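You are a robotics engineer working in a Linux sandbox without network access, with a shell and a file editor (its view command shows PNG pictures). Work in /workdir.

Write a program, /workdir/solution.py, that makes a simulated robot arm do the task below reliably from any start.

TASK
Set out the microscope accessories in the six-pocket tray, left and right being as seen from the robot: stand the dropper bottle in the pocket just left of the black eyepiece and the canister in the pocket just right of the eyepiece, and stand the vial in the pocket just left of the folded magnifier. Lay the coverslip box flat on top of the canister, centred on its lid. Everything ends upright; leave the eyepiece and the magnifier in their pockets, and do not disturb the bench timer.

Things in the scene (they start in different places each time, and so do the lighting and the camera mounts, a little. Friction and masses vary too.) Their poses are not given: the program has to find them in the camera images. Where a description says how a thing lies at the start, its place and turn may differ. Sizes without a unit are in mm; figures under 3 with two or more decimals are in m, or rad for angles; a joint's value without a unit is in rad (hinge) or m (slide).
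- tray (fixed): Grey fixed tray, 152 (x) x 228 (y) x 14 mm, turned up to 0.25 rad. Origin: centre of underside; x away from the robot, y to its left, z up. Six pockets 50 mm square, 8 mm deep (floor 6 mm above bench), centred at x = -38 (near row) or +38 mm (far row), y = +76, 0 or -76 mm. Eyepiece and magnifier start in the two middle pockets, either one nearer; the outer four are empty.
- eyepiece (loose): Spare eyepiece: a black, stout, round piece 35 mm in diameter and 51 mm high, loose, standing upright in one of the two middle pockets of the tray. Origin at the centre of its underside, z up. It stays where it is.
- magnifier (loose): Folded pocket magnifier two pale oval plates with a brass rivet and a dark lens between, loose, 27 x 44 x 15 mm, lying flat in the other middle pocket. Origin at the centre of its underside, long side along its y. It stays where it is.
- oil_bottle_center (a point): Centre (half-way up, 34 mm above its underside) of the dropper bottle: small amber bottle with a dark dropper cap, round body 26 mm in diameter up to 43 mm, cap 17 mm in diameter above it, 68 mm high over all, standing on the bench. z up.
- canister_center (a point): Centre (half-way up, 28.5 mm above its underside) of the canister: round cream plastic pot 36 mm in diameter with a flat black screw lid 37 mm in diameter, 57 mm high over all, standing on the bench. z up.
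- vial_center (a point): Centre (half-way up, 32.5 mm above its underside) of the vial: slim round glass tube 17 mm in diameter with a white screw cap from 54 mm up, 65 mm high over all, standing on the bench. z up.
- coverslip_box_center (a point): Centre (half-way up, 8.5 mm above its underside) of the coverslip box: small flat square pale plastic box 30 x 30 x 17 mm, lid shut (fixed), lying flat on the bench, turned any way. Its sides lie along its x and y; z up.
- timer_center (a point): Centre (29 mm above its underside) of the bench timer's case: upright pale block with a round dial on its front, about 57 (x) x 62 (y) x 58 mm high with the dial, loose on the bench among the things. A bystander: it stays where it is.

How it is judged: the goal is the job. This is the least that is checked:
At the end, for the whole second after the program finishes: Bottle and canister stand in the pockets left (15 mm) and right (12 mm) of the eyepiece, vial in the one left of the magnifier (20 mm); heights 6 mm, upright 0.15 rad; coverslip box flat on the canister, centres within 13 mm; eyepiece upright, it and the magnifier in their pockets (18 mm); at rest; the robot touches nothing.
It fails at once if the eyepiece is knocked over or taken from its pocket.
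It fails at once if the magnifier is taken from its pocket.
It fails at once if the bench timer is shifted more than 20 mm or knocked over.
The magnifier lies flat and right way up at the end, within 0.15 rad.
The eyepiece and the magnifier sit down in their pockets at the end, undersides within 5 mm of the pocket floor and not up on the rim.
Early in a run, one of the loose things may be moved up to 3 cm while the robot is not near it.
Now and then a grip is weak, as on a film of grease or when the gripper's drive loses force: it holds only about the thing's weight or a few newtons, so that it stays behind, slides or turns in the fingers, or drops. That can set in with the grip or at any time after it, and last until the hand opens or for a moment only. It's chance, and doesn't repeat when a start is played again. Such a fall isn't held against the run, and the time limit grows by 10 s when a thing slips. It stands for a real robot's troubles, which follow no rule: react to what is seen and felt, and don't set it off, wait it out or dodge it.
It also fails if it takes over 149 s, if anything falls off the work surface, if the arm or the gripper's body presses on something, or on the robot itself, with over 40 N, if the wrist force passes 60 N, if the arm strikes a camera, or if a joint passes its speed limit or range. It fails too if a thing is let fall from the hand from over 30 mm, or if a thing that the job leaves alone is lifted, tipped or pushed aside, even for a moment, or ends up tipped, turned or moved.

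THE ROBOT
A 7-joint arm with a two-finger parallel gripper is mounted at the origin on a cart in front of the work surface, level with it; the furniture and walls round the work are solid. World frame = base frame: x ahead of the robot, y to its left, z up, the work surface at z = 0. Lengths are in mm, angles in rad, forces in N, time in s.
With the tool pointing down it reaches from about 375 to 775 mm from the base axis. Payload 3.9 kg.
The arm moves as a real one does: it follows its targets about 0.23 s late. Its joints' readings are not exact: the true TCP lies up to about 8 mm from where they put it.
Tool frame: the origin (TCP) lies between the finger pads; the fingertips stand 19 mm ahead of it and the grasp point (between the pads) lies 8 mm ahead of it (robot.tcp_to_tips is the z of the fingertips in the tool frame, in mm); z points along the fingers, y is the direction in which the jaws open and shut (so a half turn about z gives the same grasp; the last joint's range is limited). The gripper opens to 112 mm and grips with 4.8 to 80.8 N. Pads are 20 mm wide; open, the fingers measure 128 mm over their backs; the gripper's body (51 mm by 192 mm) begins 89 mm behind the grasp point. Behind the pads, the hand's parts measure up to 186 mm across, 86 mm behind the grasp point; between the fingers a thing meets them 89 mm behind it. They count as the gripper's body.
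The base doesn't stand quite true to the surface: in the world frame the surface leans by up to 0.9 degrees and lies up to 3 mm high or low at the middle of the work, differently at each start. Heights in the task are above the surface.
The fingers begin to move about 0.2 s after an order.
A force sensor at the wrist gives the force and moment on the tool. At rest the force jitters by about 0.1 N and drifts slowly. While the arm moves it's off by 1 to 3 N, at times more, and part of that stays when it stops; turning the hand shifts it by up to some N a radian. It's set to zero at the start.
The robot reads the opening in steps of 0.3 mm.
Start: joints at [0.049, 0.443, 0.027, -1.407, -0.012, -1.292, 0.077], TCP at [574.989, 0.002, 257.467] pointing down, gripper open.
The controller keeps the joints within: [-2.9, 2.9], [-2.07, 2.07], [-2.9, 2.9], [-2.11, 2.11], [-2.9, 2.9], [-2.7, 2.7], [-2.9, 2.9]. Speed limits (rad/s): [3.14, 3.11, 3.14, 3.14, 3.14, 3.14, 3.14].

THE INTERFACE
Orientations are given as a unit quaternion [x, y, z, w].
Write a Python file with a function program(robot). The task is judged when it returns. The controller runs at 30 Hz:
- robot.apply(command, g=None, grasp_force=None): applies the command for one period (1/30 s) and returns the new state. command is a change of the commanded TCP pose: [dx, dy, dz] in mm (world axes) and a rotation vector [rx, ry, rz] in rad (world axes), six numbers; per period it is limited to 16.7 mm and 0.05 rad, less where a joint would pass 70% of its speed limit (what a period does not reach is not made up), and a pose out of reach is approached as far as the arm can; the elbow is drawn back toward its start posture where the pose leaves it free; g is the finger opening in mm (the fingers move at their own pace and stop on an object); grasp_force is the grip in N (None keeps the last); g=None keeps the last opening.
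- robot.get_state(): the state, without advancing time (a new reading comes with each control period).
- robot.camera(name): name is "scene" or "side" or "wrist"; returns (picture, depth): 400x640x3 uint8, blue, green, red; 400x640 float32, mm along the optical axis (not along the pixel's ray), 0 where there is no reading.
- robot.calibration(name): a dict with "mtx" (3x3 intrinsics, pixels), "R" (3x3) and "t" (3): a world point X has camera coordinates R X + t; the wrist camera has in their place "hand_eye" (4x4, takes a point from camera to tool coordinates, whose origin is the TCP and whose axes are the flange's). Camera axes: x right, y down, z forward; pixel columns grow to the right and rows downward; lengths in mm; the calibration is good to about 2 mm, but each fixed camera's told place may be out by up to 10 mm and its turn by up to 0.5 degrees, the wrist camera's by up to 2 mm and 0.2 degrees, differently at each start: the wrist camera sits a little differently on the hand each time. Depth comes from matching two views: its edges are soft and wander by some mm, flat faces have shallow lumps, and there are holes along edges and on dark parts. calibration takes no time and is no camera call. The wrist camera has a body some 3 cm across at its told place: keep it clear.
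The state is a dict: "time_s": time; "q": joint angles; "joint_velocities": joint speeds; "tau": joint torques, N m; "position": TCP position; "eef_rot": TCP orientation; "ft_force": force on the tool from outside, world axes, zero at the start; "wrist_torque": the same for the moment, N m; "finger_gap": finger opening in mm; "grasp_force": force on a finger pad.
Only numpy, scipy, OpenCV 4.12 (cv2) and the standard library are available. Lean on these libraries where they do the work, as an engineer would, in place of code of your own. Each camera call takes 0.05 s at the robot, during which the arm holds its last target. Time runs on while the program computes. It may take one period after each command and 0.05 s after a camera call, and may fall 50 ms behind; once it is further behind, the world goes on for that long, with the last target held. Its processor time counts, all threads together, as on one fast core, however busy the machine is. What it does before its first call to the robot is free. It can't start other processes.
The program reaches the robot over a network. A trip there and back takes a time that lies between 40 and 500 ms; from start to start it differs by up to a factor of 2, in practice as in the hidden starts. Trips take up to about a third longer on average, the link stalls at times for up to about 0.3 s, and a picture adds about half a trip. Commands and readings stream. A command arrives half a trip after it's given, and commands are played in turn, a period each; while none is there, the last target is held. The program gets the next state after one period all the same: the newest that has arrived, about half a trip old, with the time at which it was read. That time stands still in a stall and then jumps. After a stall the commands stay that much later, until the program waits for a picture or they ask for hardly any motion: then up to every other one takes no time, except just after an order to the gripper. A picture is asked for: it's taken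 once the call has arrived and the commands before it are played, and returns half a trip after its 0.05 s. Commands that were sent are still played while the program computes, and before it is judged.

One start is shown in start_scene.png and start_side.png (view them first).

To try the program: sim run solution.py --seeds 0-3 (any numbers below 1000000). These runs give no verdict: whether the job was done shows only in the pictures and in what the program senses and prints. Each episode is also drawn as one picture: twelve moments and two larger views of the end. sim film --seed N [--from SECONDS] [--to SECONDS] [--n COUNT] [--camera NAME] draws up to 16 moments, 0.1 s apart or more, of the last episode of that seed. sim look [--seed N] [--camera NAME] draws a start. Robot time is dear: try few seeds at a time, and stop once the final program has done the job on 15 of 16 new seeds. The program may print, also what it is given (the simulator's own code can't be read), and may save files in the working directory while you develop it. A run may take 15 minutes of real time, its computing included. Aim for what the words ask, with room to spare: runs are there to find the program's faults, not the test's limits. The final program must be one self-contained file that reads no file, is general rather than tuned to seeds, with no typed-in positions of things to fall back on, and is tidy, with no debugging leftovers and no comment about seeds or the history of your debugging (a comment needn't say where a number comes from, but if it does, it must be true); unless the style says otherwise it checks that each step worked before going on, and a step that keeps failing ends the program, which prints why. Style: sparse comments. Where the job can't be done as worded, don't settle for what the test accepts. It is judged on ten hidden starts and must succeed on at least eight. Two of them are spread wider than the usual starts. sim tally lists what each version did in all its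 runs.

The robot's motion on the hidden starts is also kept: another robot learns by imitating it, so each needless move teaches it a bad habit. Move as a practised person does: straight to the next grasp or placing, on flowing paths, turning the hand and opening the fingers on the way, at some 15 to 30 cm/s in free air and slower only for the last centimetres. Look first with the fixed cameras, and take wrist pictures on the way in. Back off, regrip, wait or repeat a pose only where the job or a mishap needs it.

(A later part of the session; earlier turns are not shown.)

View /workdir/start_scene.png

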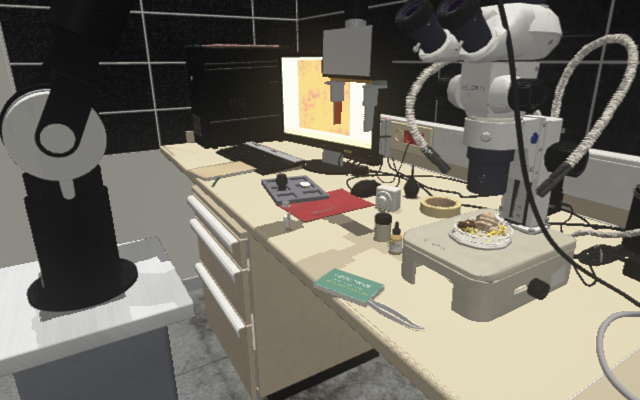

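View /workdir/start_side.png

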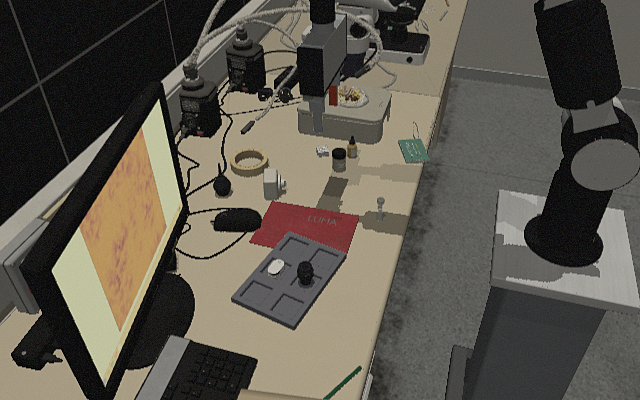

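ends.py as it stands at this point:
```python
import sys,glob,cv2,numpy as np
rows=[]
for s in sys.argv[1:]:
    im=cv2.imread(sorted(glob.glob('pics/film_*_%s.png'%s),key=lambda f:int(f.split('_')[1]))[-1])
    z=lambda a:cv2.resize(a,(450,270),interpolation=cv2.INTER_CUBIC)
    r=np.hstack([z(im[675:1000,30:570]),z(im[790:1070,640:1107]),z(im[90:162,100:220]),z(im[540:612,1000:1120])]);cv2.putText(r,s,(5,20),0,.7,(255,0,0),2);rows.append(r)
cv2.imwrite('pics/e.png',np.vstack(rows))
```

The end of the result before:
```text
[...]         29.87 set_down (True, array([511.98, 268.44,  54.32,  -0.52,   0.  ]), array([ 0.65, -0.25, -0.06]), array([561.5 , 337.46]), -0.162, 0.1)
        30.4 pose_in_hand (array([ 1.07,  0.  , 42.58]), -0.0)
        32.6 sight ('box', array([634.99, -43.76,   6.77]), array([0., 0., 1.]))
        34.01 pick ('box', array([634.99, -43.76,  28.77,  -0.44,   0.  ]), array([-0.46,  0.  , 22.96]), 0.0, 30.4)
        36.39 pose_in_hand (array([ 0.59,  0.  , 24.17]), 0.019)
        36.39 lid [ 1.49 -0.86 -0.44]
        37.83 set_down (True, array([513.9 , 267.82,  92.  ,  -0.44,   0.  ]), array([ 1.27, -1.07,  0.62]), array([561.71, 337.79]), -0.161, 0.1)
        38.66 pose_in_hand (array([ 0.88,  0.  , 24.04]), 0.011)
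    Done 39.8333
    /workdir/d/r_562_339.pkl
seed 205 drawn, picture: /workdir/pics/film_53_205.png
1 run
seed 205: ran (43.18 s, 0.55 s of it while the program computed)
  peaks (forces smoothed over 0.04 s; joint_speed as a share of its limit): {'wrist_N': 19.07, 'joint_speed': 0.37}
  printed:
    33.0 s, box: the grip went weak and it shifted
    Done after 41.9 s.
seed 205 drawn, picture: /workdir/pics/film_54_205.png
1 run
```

```bash
cd /workdir && md5sum solution.py && sim run solution.py --seeds 300-307 && python3 ends.py 300 301 302 303 304 305 306 307
```

View /workdir/pics/e.png

```text
3fabeb0d7601811a1adad398fa50c17c  solution.py
seed 300: ran (44.1 s, 1.63 s of it while the program computed)
  peaks (forces smoothed over 0.04 s; joint_speed as a share of its limit): {'wrist_N': 17.19, 'joint_speed': 0.32}
  printed:
    36.9 s, box: the grip went weak
    Done after 42.8 s.
seed 301: ran (47.08 s, 1.75 s of it while the program computed)
  peaks (forces smoothed over 0.04 s; joint_speed as a share of its limit): {'wrist_N': 12.61, 'joint_speed': 0.34}
  printed:
    16.4 s, vial: it is not where it was last seen
    22.4 s, vial: the grip went weak
    Done after 45.7 s.
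seed 302: ran (44.36 s, 0.89 s of it while the program computed)
  peaks (forces smoothed over 0.04 s; joint_speed as a share of its limit): {'wrist_N': 10.16, 'joint_speed': 0.3}
  printed:
    15.8 s, canister: the grip went weak
    Done after 43.0 s.
seed 303: ran (35.56 s, 1.42 s of it while the program computed)
  peaks (forces smoothed over 0.04 s; joint_speed as a share of its limit): {'wrist_N': 9.12, 'joint_speed': 0.32}
  printed:
    Done after 34.1 s.
seed 304: ran (35.58 s, 1.14 s of it while the program computed)
  peaks (forces smoothed over 0.04 s; joint_speed as a share of its limit): {'wrist_N': 8.78, 'joint_speed': 0.19}
  printed:
    Done after 34.2 s.
seed 305: ran (41.79 s, 1.32 s of it while the program computed)
  peaks (forces smoothed over 0.04 s; joint_speed as a share of its limit): {'wrist_N': 7.46, 'joint_speed': 0.27}
  printed:
    Done after 40.5 s.
seed 306: ran (37.67 s, 0.92 s of it while the program computed)
  peaks (forces smoothed over 0.04 s; joint_speed as a share of its limit): {'wrist_N': 10.94, 'joint_speed': 0.31}
  printed:
    Done after 36.3 s.
seed 307: ran (40.1 s, 0.33 s of it while the program computed)
  peaks (forces smoothed over 0.04 s; joint_speed as a share of its limit): {'wrist_N': 22.44, 'joint_speed': 0.31}
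  printed:
    Done after 38.8 s.
seed 300 drawn, picture: /workdir/pics/film_62_300.png
seed 301 drawn, picture: /workdir/pics/film_62_301.png
seed 302 drawn, picture: /workdir/pics/film_62_302.png
seed 303 drawn, picture: /workdir/pics/film_62_303.png
seed 304 drawn, picture: /workdir/pics/film_62_304.png
seed 305 drawn, picture: /workdir/pics/film_62_305.png
seed 306 drawn, picture: /workdir/pics/film_62_306.png
seed 307 drawn, picture: /workdir/pics/film_62_307.png
8 run
```

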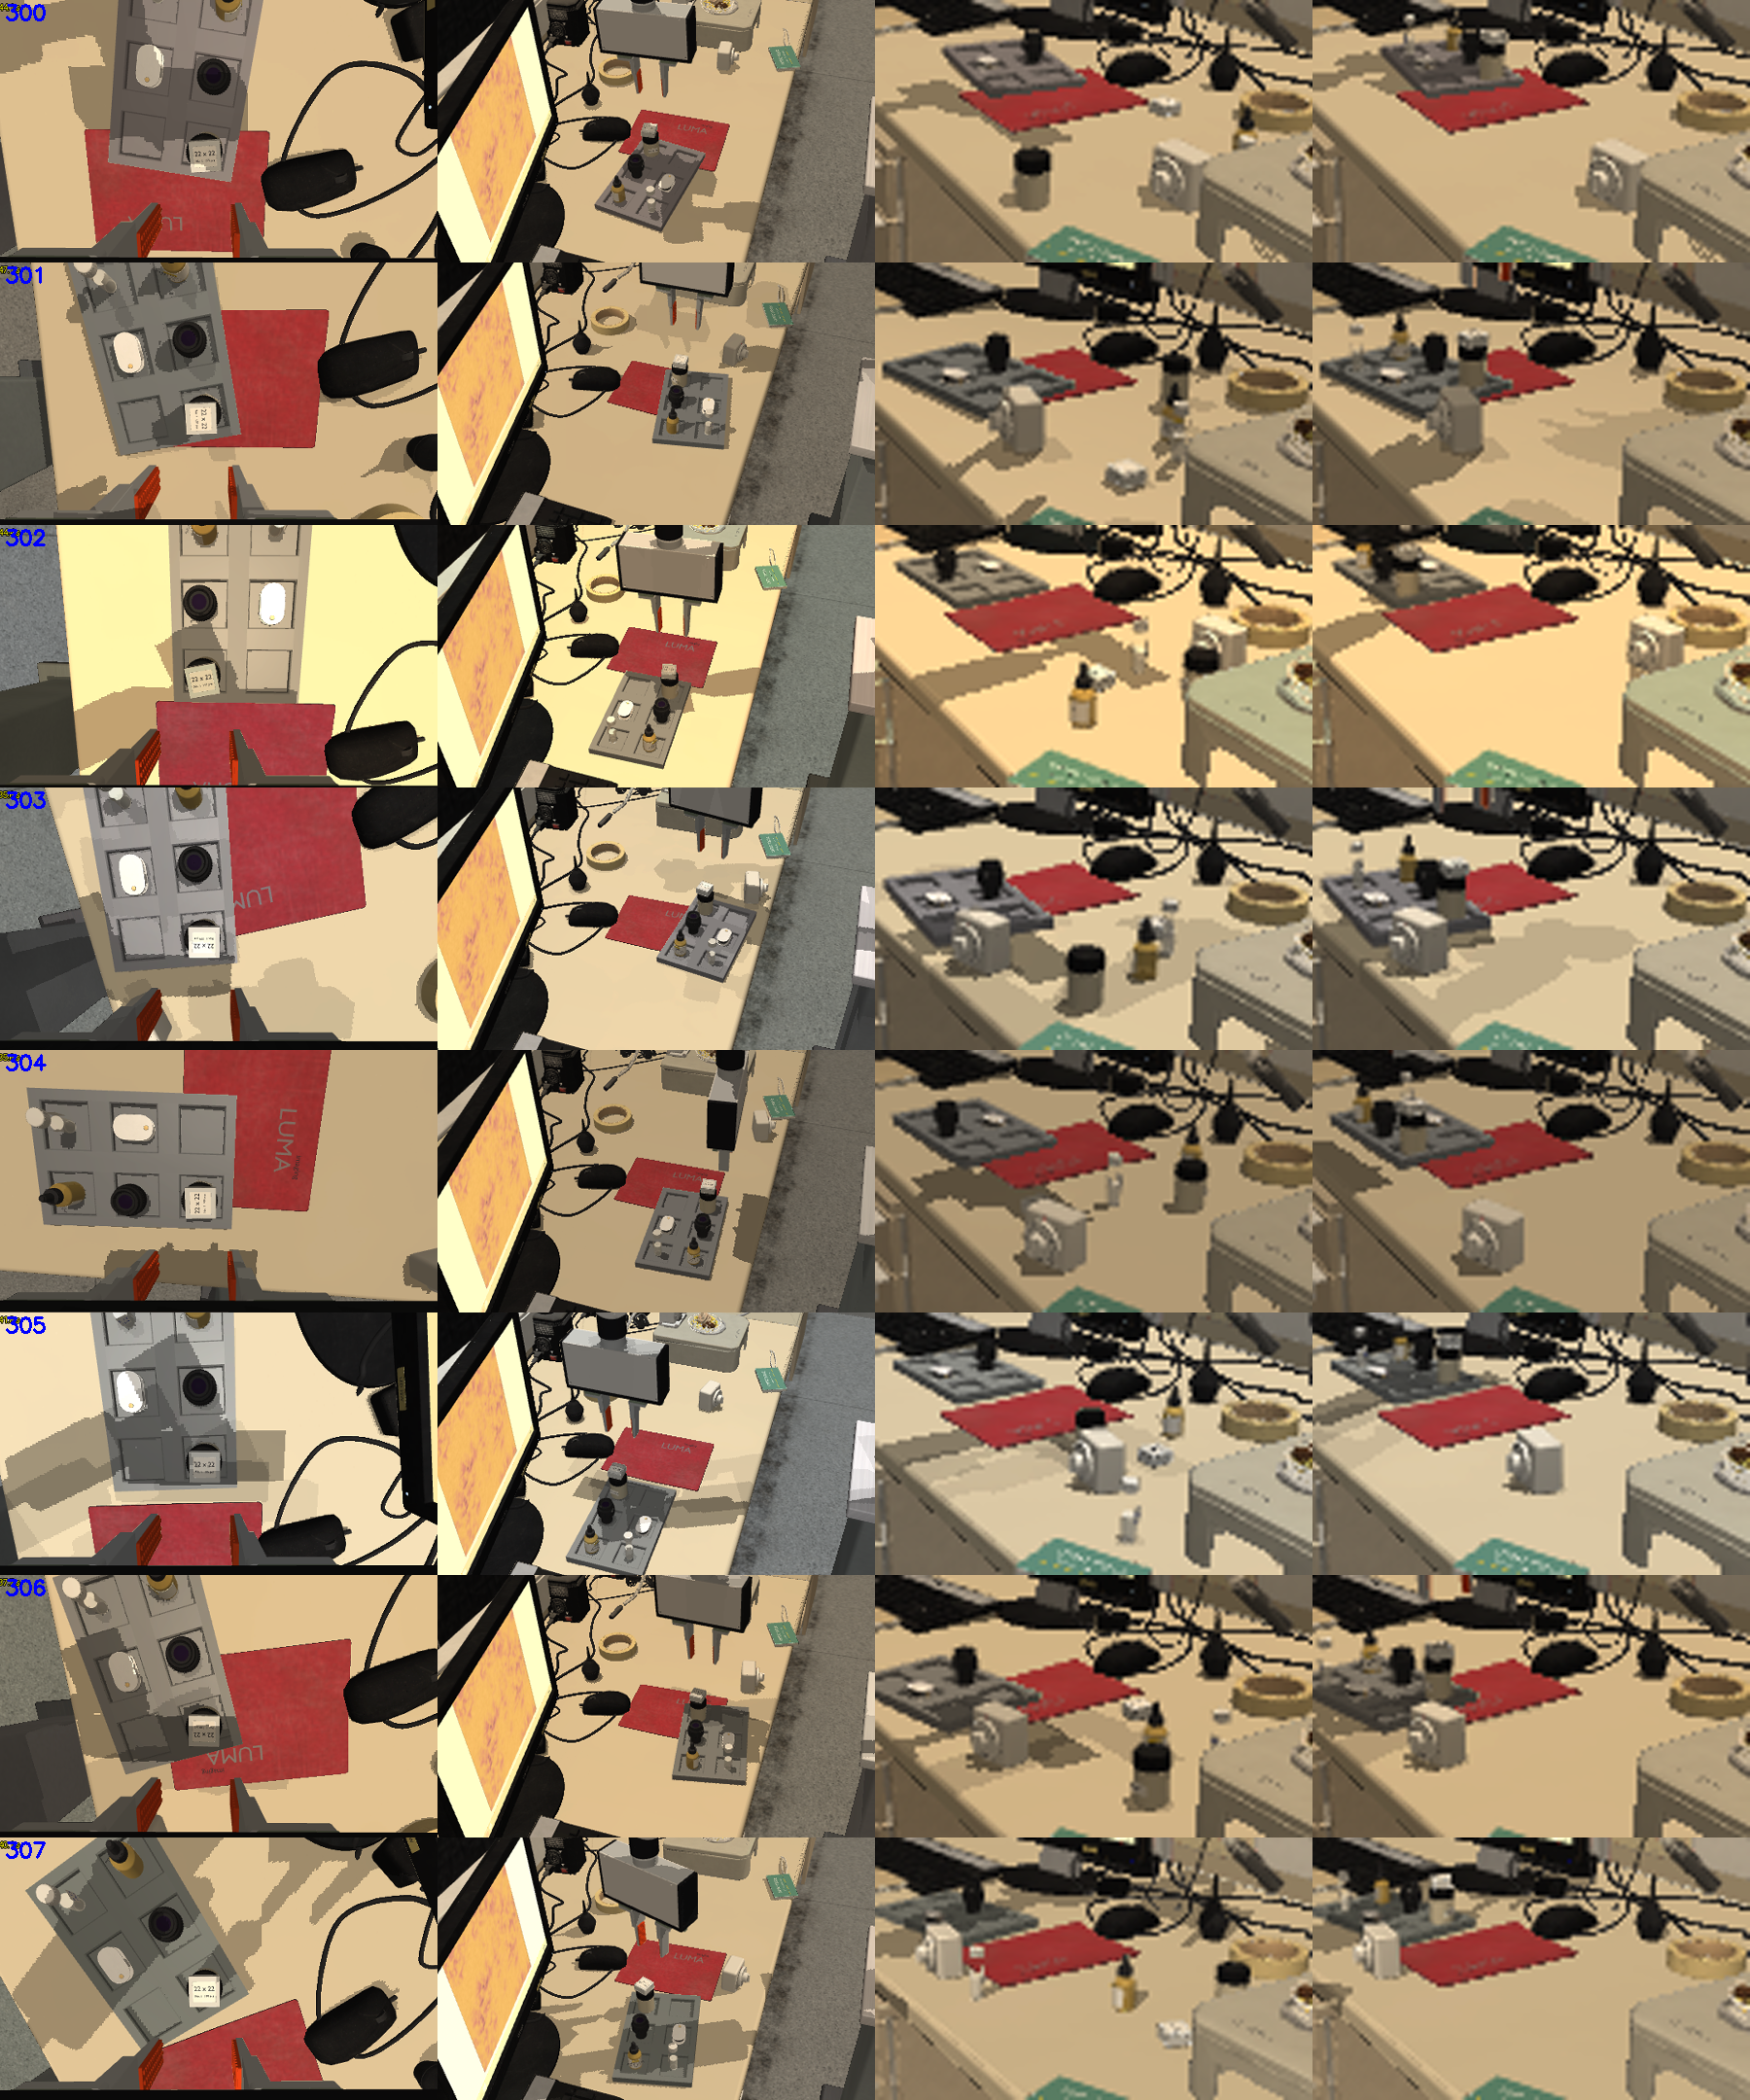

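```bash
cd /workdir && sim run solution.py --seeds 308-315 && python3 ends.py 308 309 310 311 312 313 314 315; sim film --seed 301 --from 13 --to 21 --n 9 --camera wrist
```

View /workdir/pics/e.png

```text
seed 308: ran (43.84 s, 1.1 s of it while the program computed)
  peaks (forces smoothed over 0.04 s; joint_speed as a share of its limit): {'wrist_N': 7.55, 'joint_speed': 0.38}
  printed:
    Done after 42.5 s.
seed 309: ran (39.61 s, 1.02 s of it while the program computed)
  peaks (forces smoothed over 0.04 s; joint_speed as a share of its limit): {'wrist_N': 10.36, 'joint_speed': 0.35}
  printed:
    31.6 s, box: the grip went weak
    Done after 38.3 s.
seed 310: ran (41.96 s, 0.69 s of it while the program computed)
  peaks (forces smoothed over 0.04 s; joint_speed as a share of its limit): {'wrist_N': 7.93, 'joint_speed': 0.33}
  printed:
    24.3 s, canister: the grip went weak
    Done after 40.6 s.
seed 311: ran (42.43 s, 0.64 s of it while the program computed)
  peaks (forces smoothed over 0.04 s; joint_speed as a share of its limit): {'wrist_N': 8.49, 'joint_speed': 0.41}
  printed:
    Done after 41.0 s.
seed 312: ran (39.9 s, 1.29 s of it while the program computed)
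  peaks (forces smoothed over 0.04 s; joint_speed as a share of its limit): {'wrist_N': 20.0, 'joint_speed': 0.29}
  printed:
    Done after 38.6 s.
seed 313: ran (39.83 s, 1.37 s of it while the program computed)
  peaks (forces smoothed over 0.04 s; joint_speed as a share of its limit): {'wrist_N': 7.46, 'joint_speed': 0.29}
  printed:
    Done after 38.5 s.
seed 314: ran (38.45 s, 0.97 s of it while the program computed)
  peaks (forces smoothed over 0.04 s; joint_speed as a share of its limit): {'wrist_N': 13.53, 'joint_speed': 0.36}
  printed:
    Done after 37.1 s.
seed 315: ran (39.68 s, 1.32 s of it while the program computed)
  peaks (forces smoothed over 0.04 s; joint_speed as a share of its limit): {'wrist_N': 22.46, 'joint_speed': 0.33}
  printed:
    Done after 38.4 s.
seed 308 drawn, picture: /workdir/pics/film_70_308.png
seed 309 drawn, picture: /workdir/pics/film_70_309.png
seed 310 drawn, picture: /workdir/pics/film_70_310.png
seed 311 drawn, picture: /workdir/pics/film_70_311.png
seed 312 drawn, picture: /workdir/pics/film_70_312.png
seed 313 drawn, picture: /workdir/pics/film_70_313.png
seed 314 drawn, picture: /workdir/pics/film_70_314.png
seed 315 drawn, picture: /workdir/pics/film_70_315.png
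8 run
picture: /workdir/pics/part_4_301.png
```

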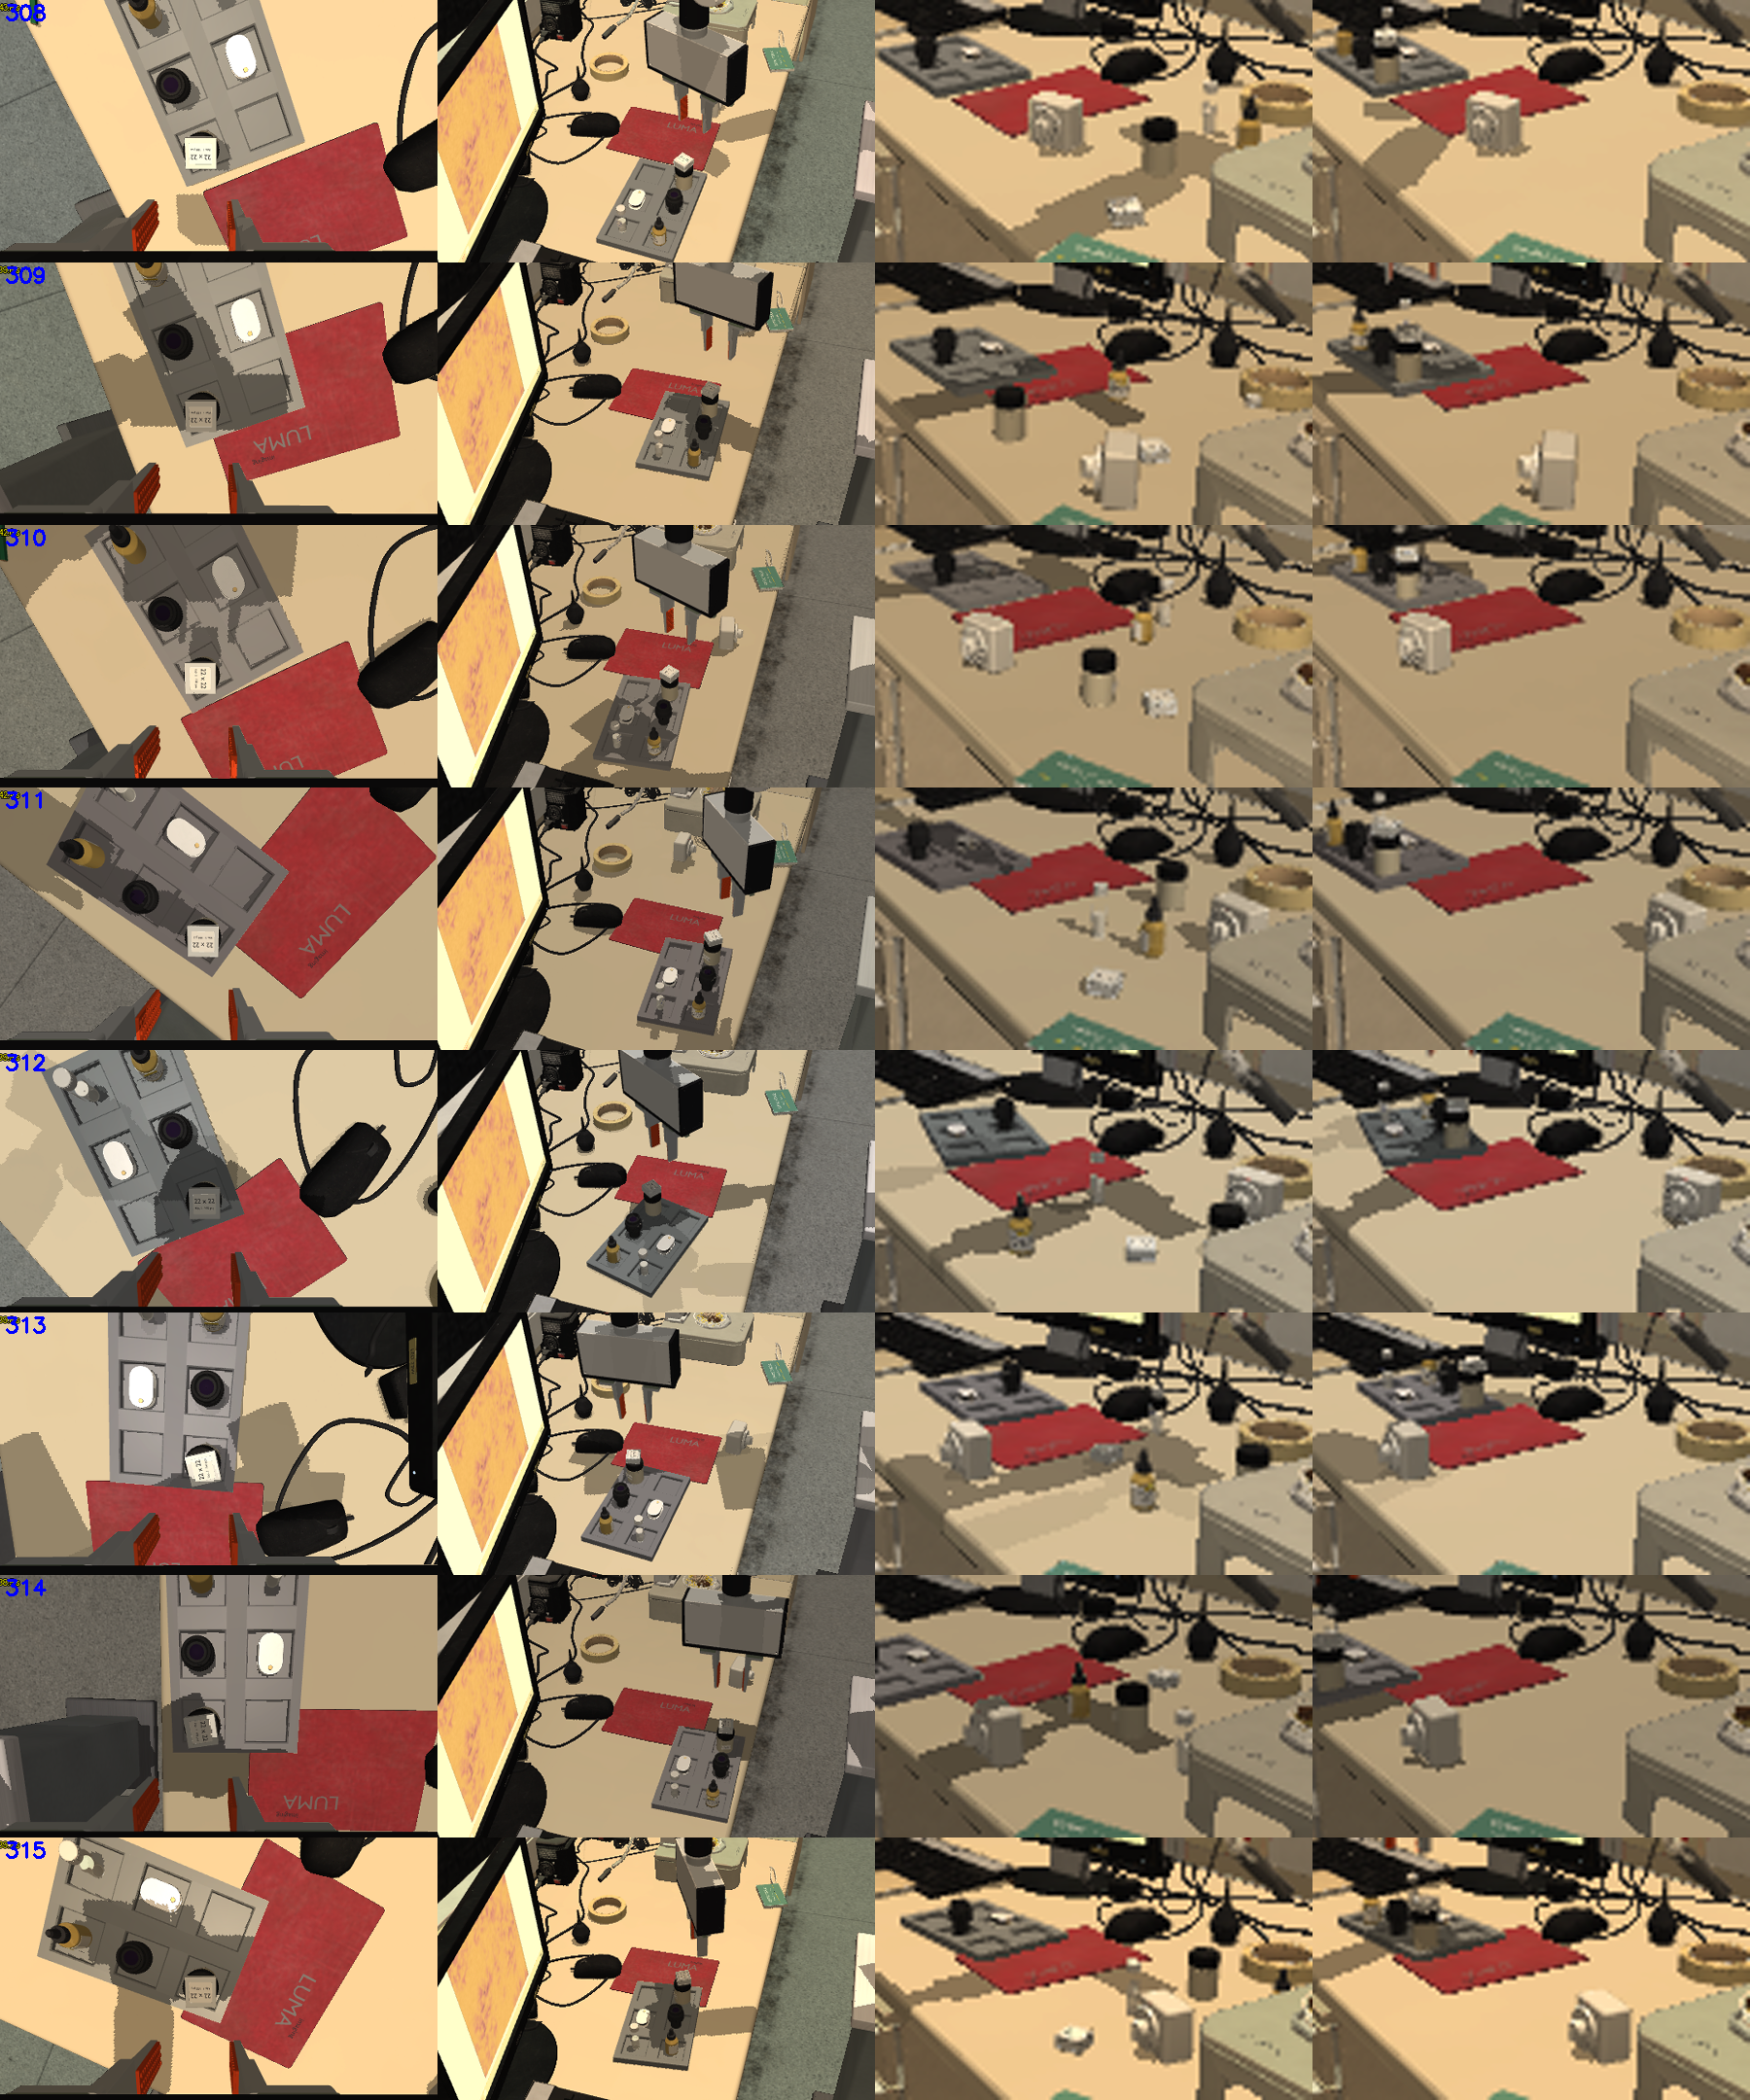

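View /workdir/pics/part_4_301.png

```bash
cd /workdir && md5sum solution.py; grep -nE "seed|open\(|pickle|debug|TODO|^import|^from|print\(" solution.py; python3 -m pyflakes solution.py 2>&1 | head -5; sim tally | tail -15
```

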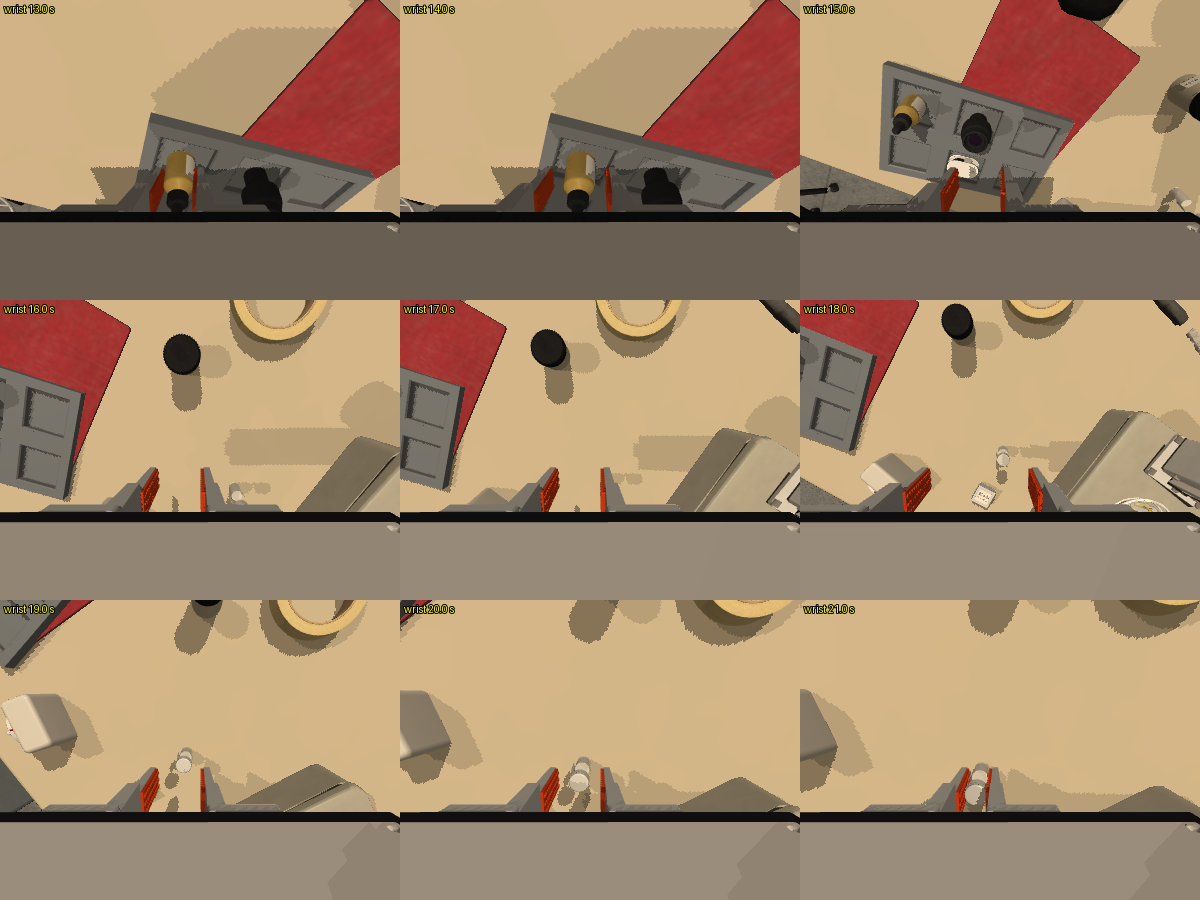

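```text
3fabeb0d7601811a1adad398fa50c17c  solution.py
2:from dataclasses import dataclass
4:import cv2
5:import numpy as np
6:from scipy.interpolate import CubicHermiteSpline
7:from scipy.optimize import least_squares
8:from scipy.spatial import cKDTree
9:from scipy.spatial.transform import Rotation
662:        print(f"{self.arm.state['time_s']:.1f} s, {kind}: {why}")
1119:        print(f"{self.arm.state['time_s']:.1f} s, {kind}: it has turned in the fingers")
1197:        print(f"Done after {job.arm.state['time_s']:.1f} s.")
1199:        print(f"Stopped: {reason}.")
versions 1-7: 23 runs
version 8, dev.py: 3 runs, on seeds 9-11; peak wrist force 63 N, highest fall 85 mm, largest shift of a thing to be left alone 0 mm
version 9, dev2.py: 1 runs, on seeds 13; peak wrist force 9 N, highest fall 0 mm, largest shift of a thing to be left alone 24 mm
version 10, dev.py: 2 runs, on seeds 9-10; peak wrist force 22 N, highest fall 81 mm, largest shift of a thing to be left alone 0 mm
version 11, dev2.py: 2 runs, on seeds 13-14; peak wrist force 24 N, highest fall 0 mm, largest shift of a thing to be left alone 0 mm
version 12, dev2.py: 1 runs, on seeds 13; peak wrist force 8 N, highest fall 0 mm, largest shift of a thing to be left alone 0 mm
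version 13, dev.py: 2 runs, on seeds 15-16; peak wrist force 23 N, highest fall 77 mm, largest shift of a thing to be left alone 0 mm
version 14, dev.py: 1 runs, on seeds 15; peak wrist force 23 N, highest fall 58 mm, largest shift of a thing to be left alone 0 mm
version 15, solution.py: 8 runs, on seeds 100-107; peak wrist force 14 N, highest fall 0 mm, largest shift of a thing to be left alone 0 mm
version 16, solution.py: 8 runs, on seeds 200-207; peak wrist force 42 N, highest fall 0 mm, largest shift of a thing to be left alone 0 mm
version 17, dev.py: 1 runs, on seeds 205; peak wrist force 36 N, highest fall 0 mm, largest shift of a thing to be left alone 0 mm
version 18, dev2.py: 1 runs, on seeds 205; peak wrist force 15 N, highest fall 0 mm, largest shift of a thing to be left alone 0 mm
version 19, solution.py as it stands: 17 runs, on seeds 205,300-315; peak wrist force 22 N, highest fall 0 mm, largest shift of a thing to be left alone 0 mm
```

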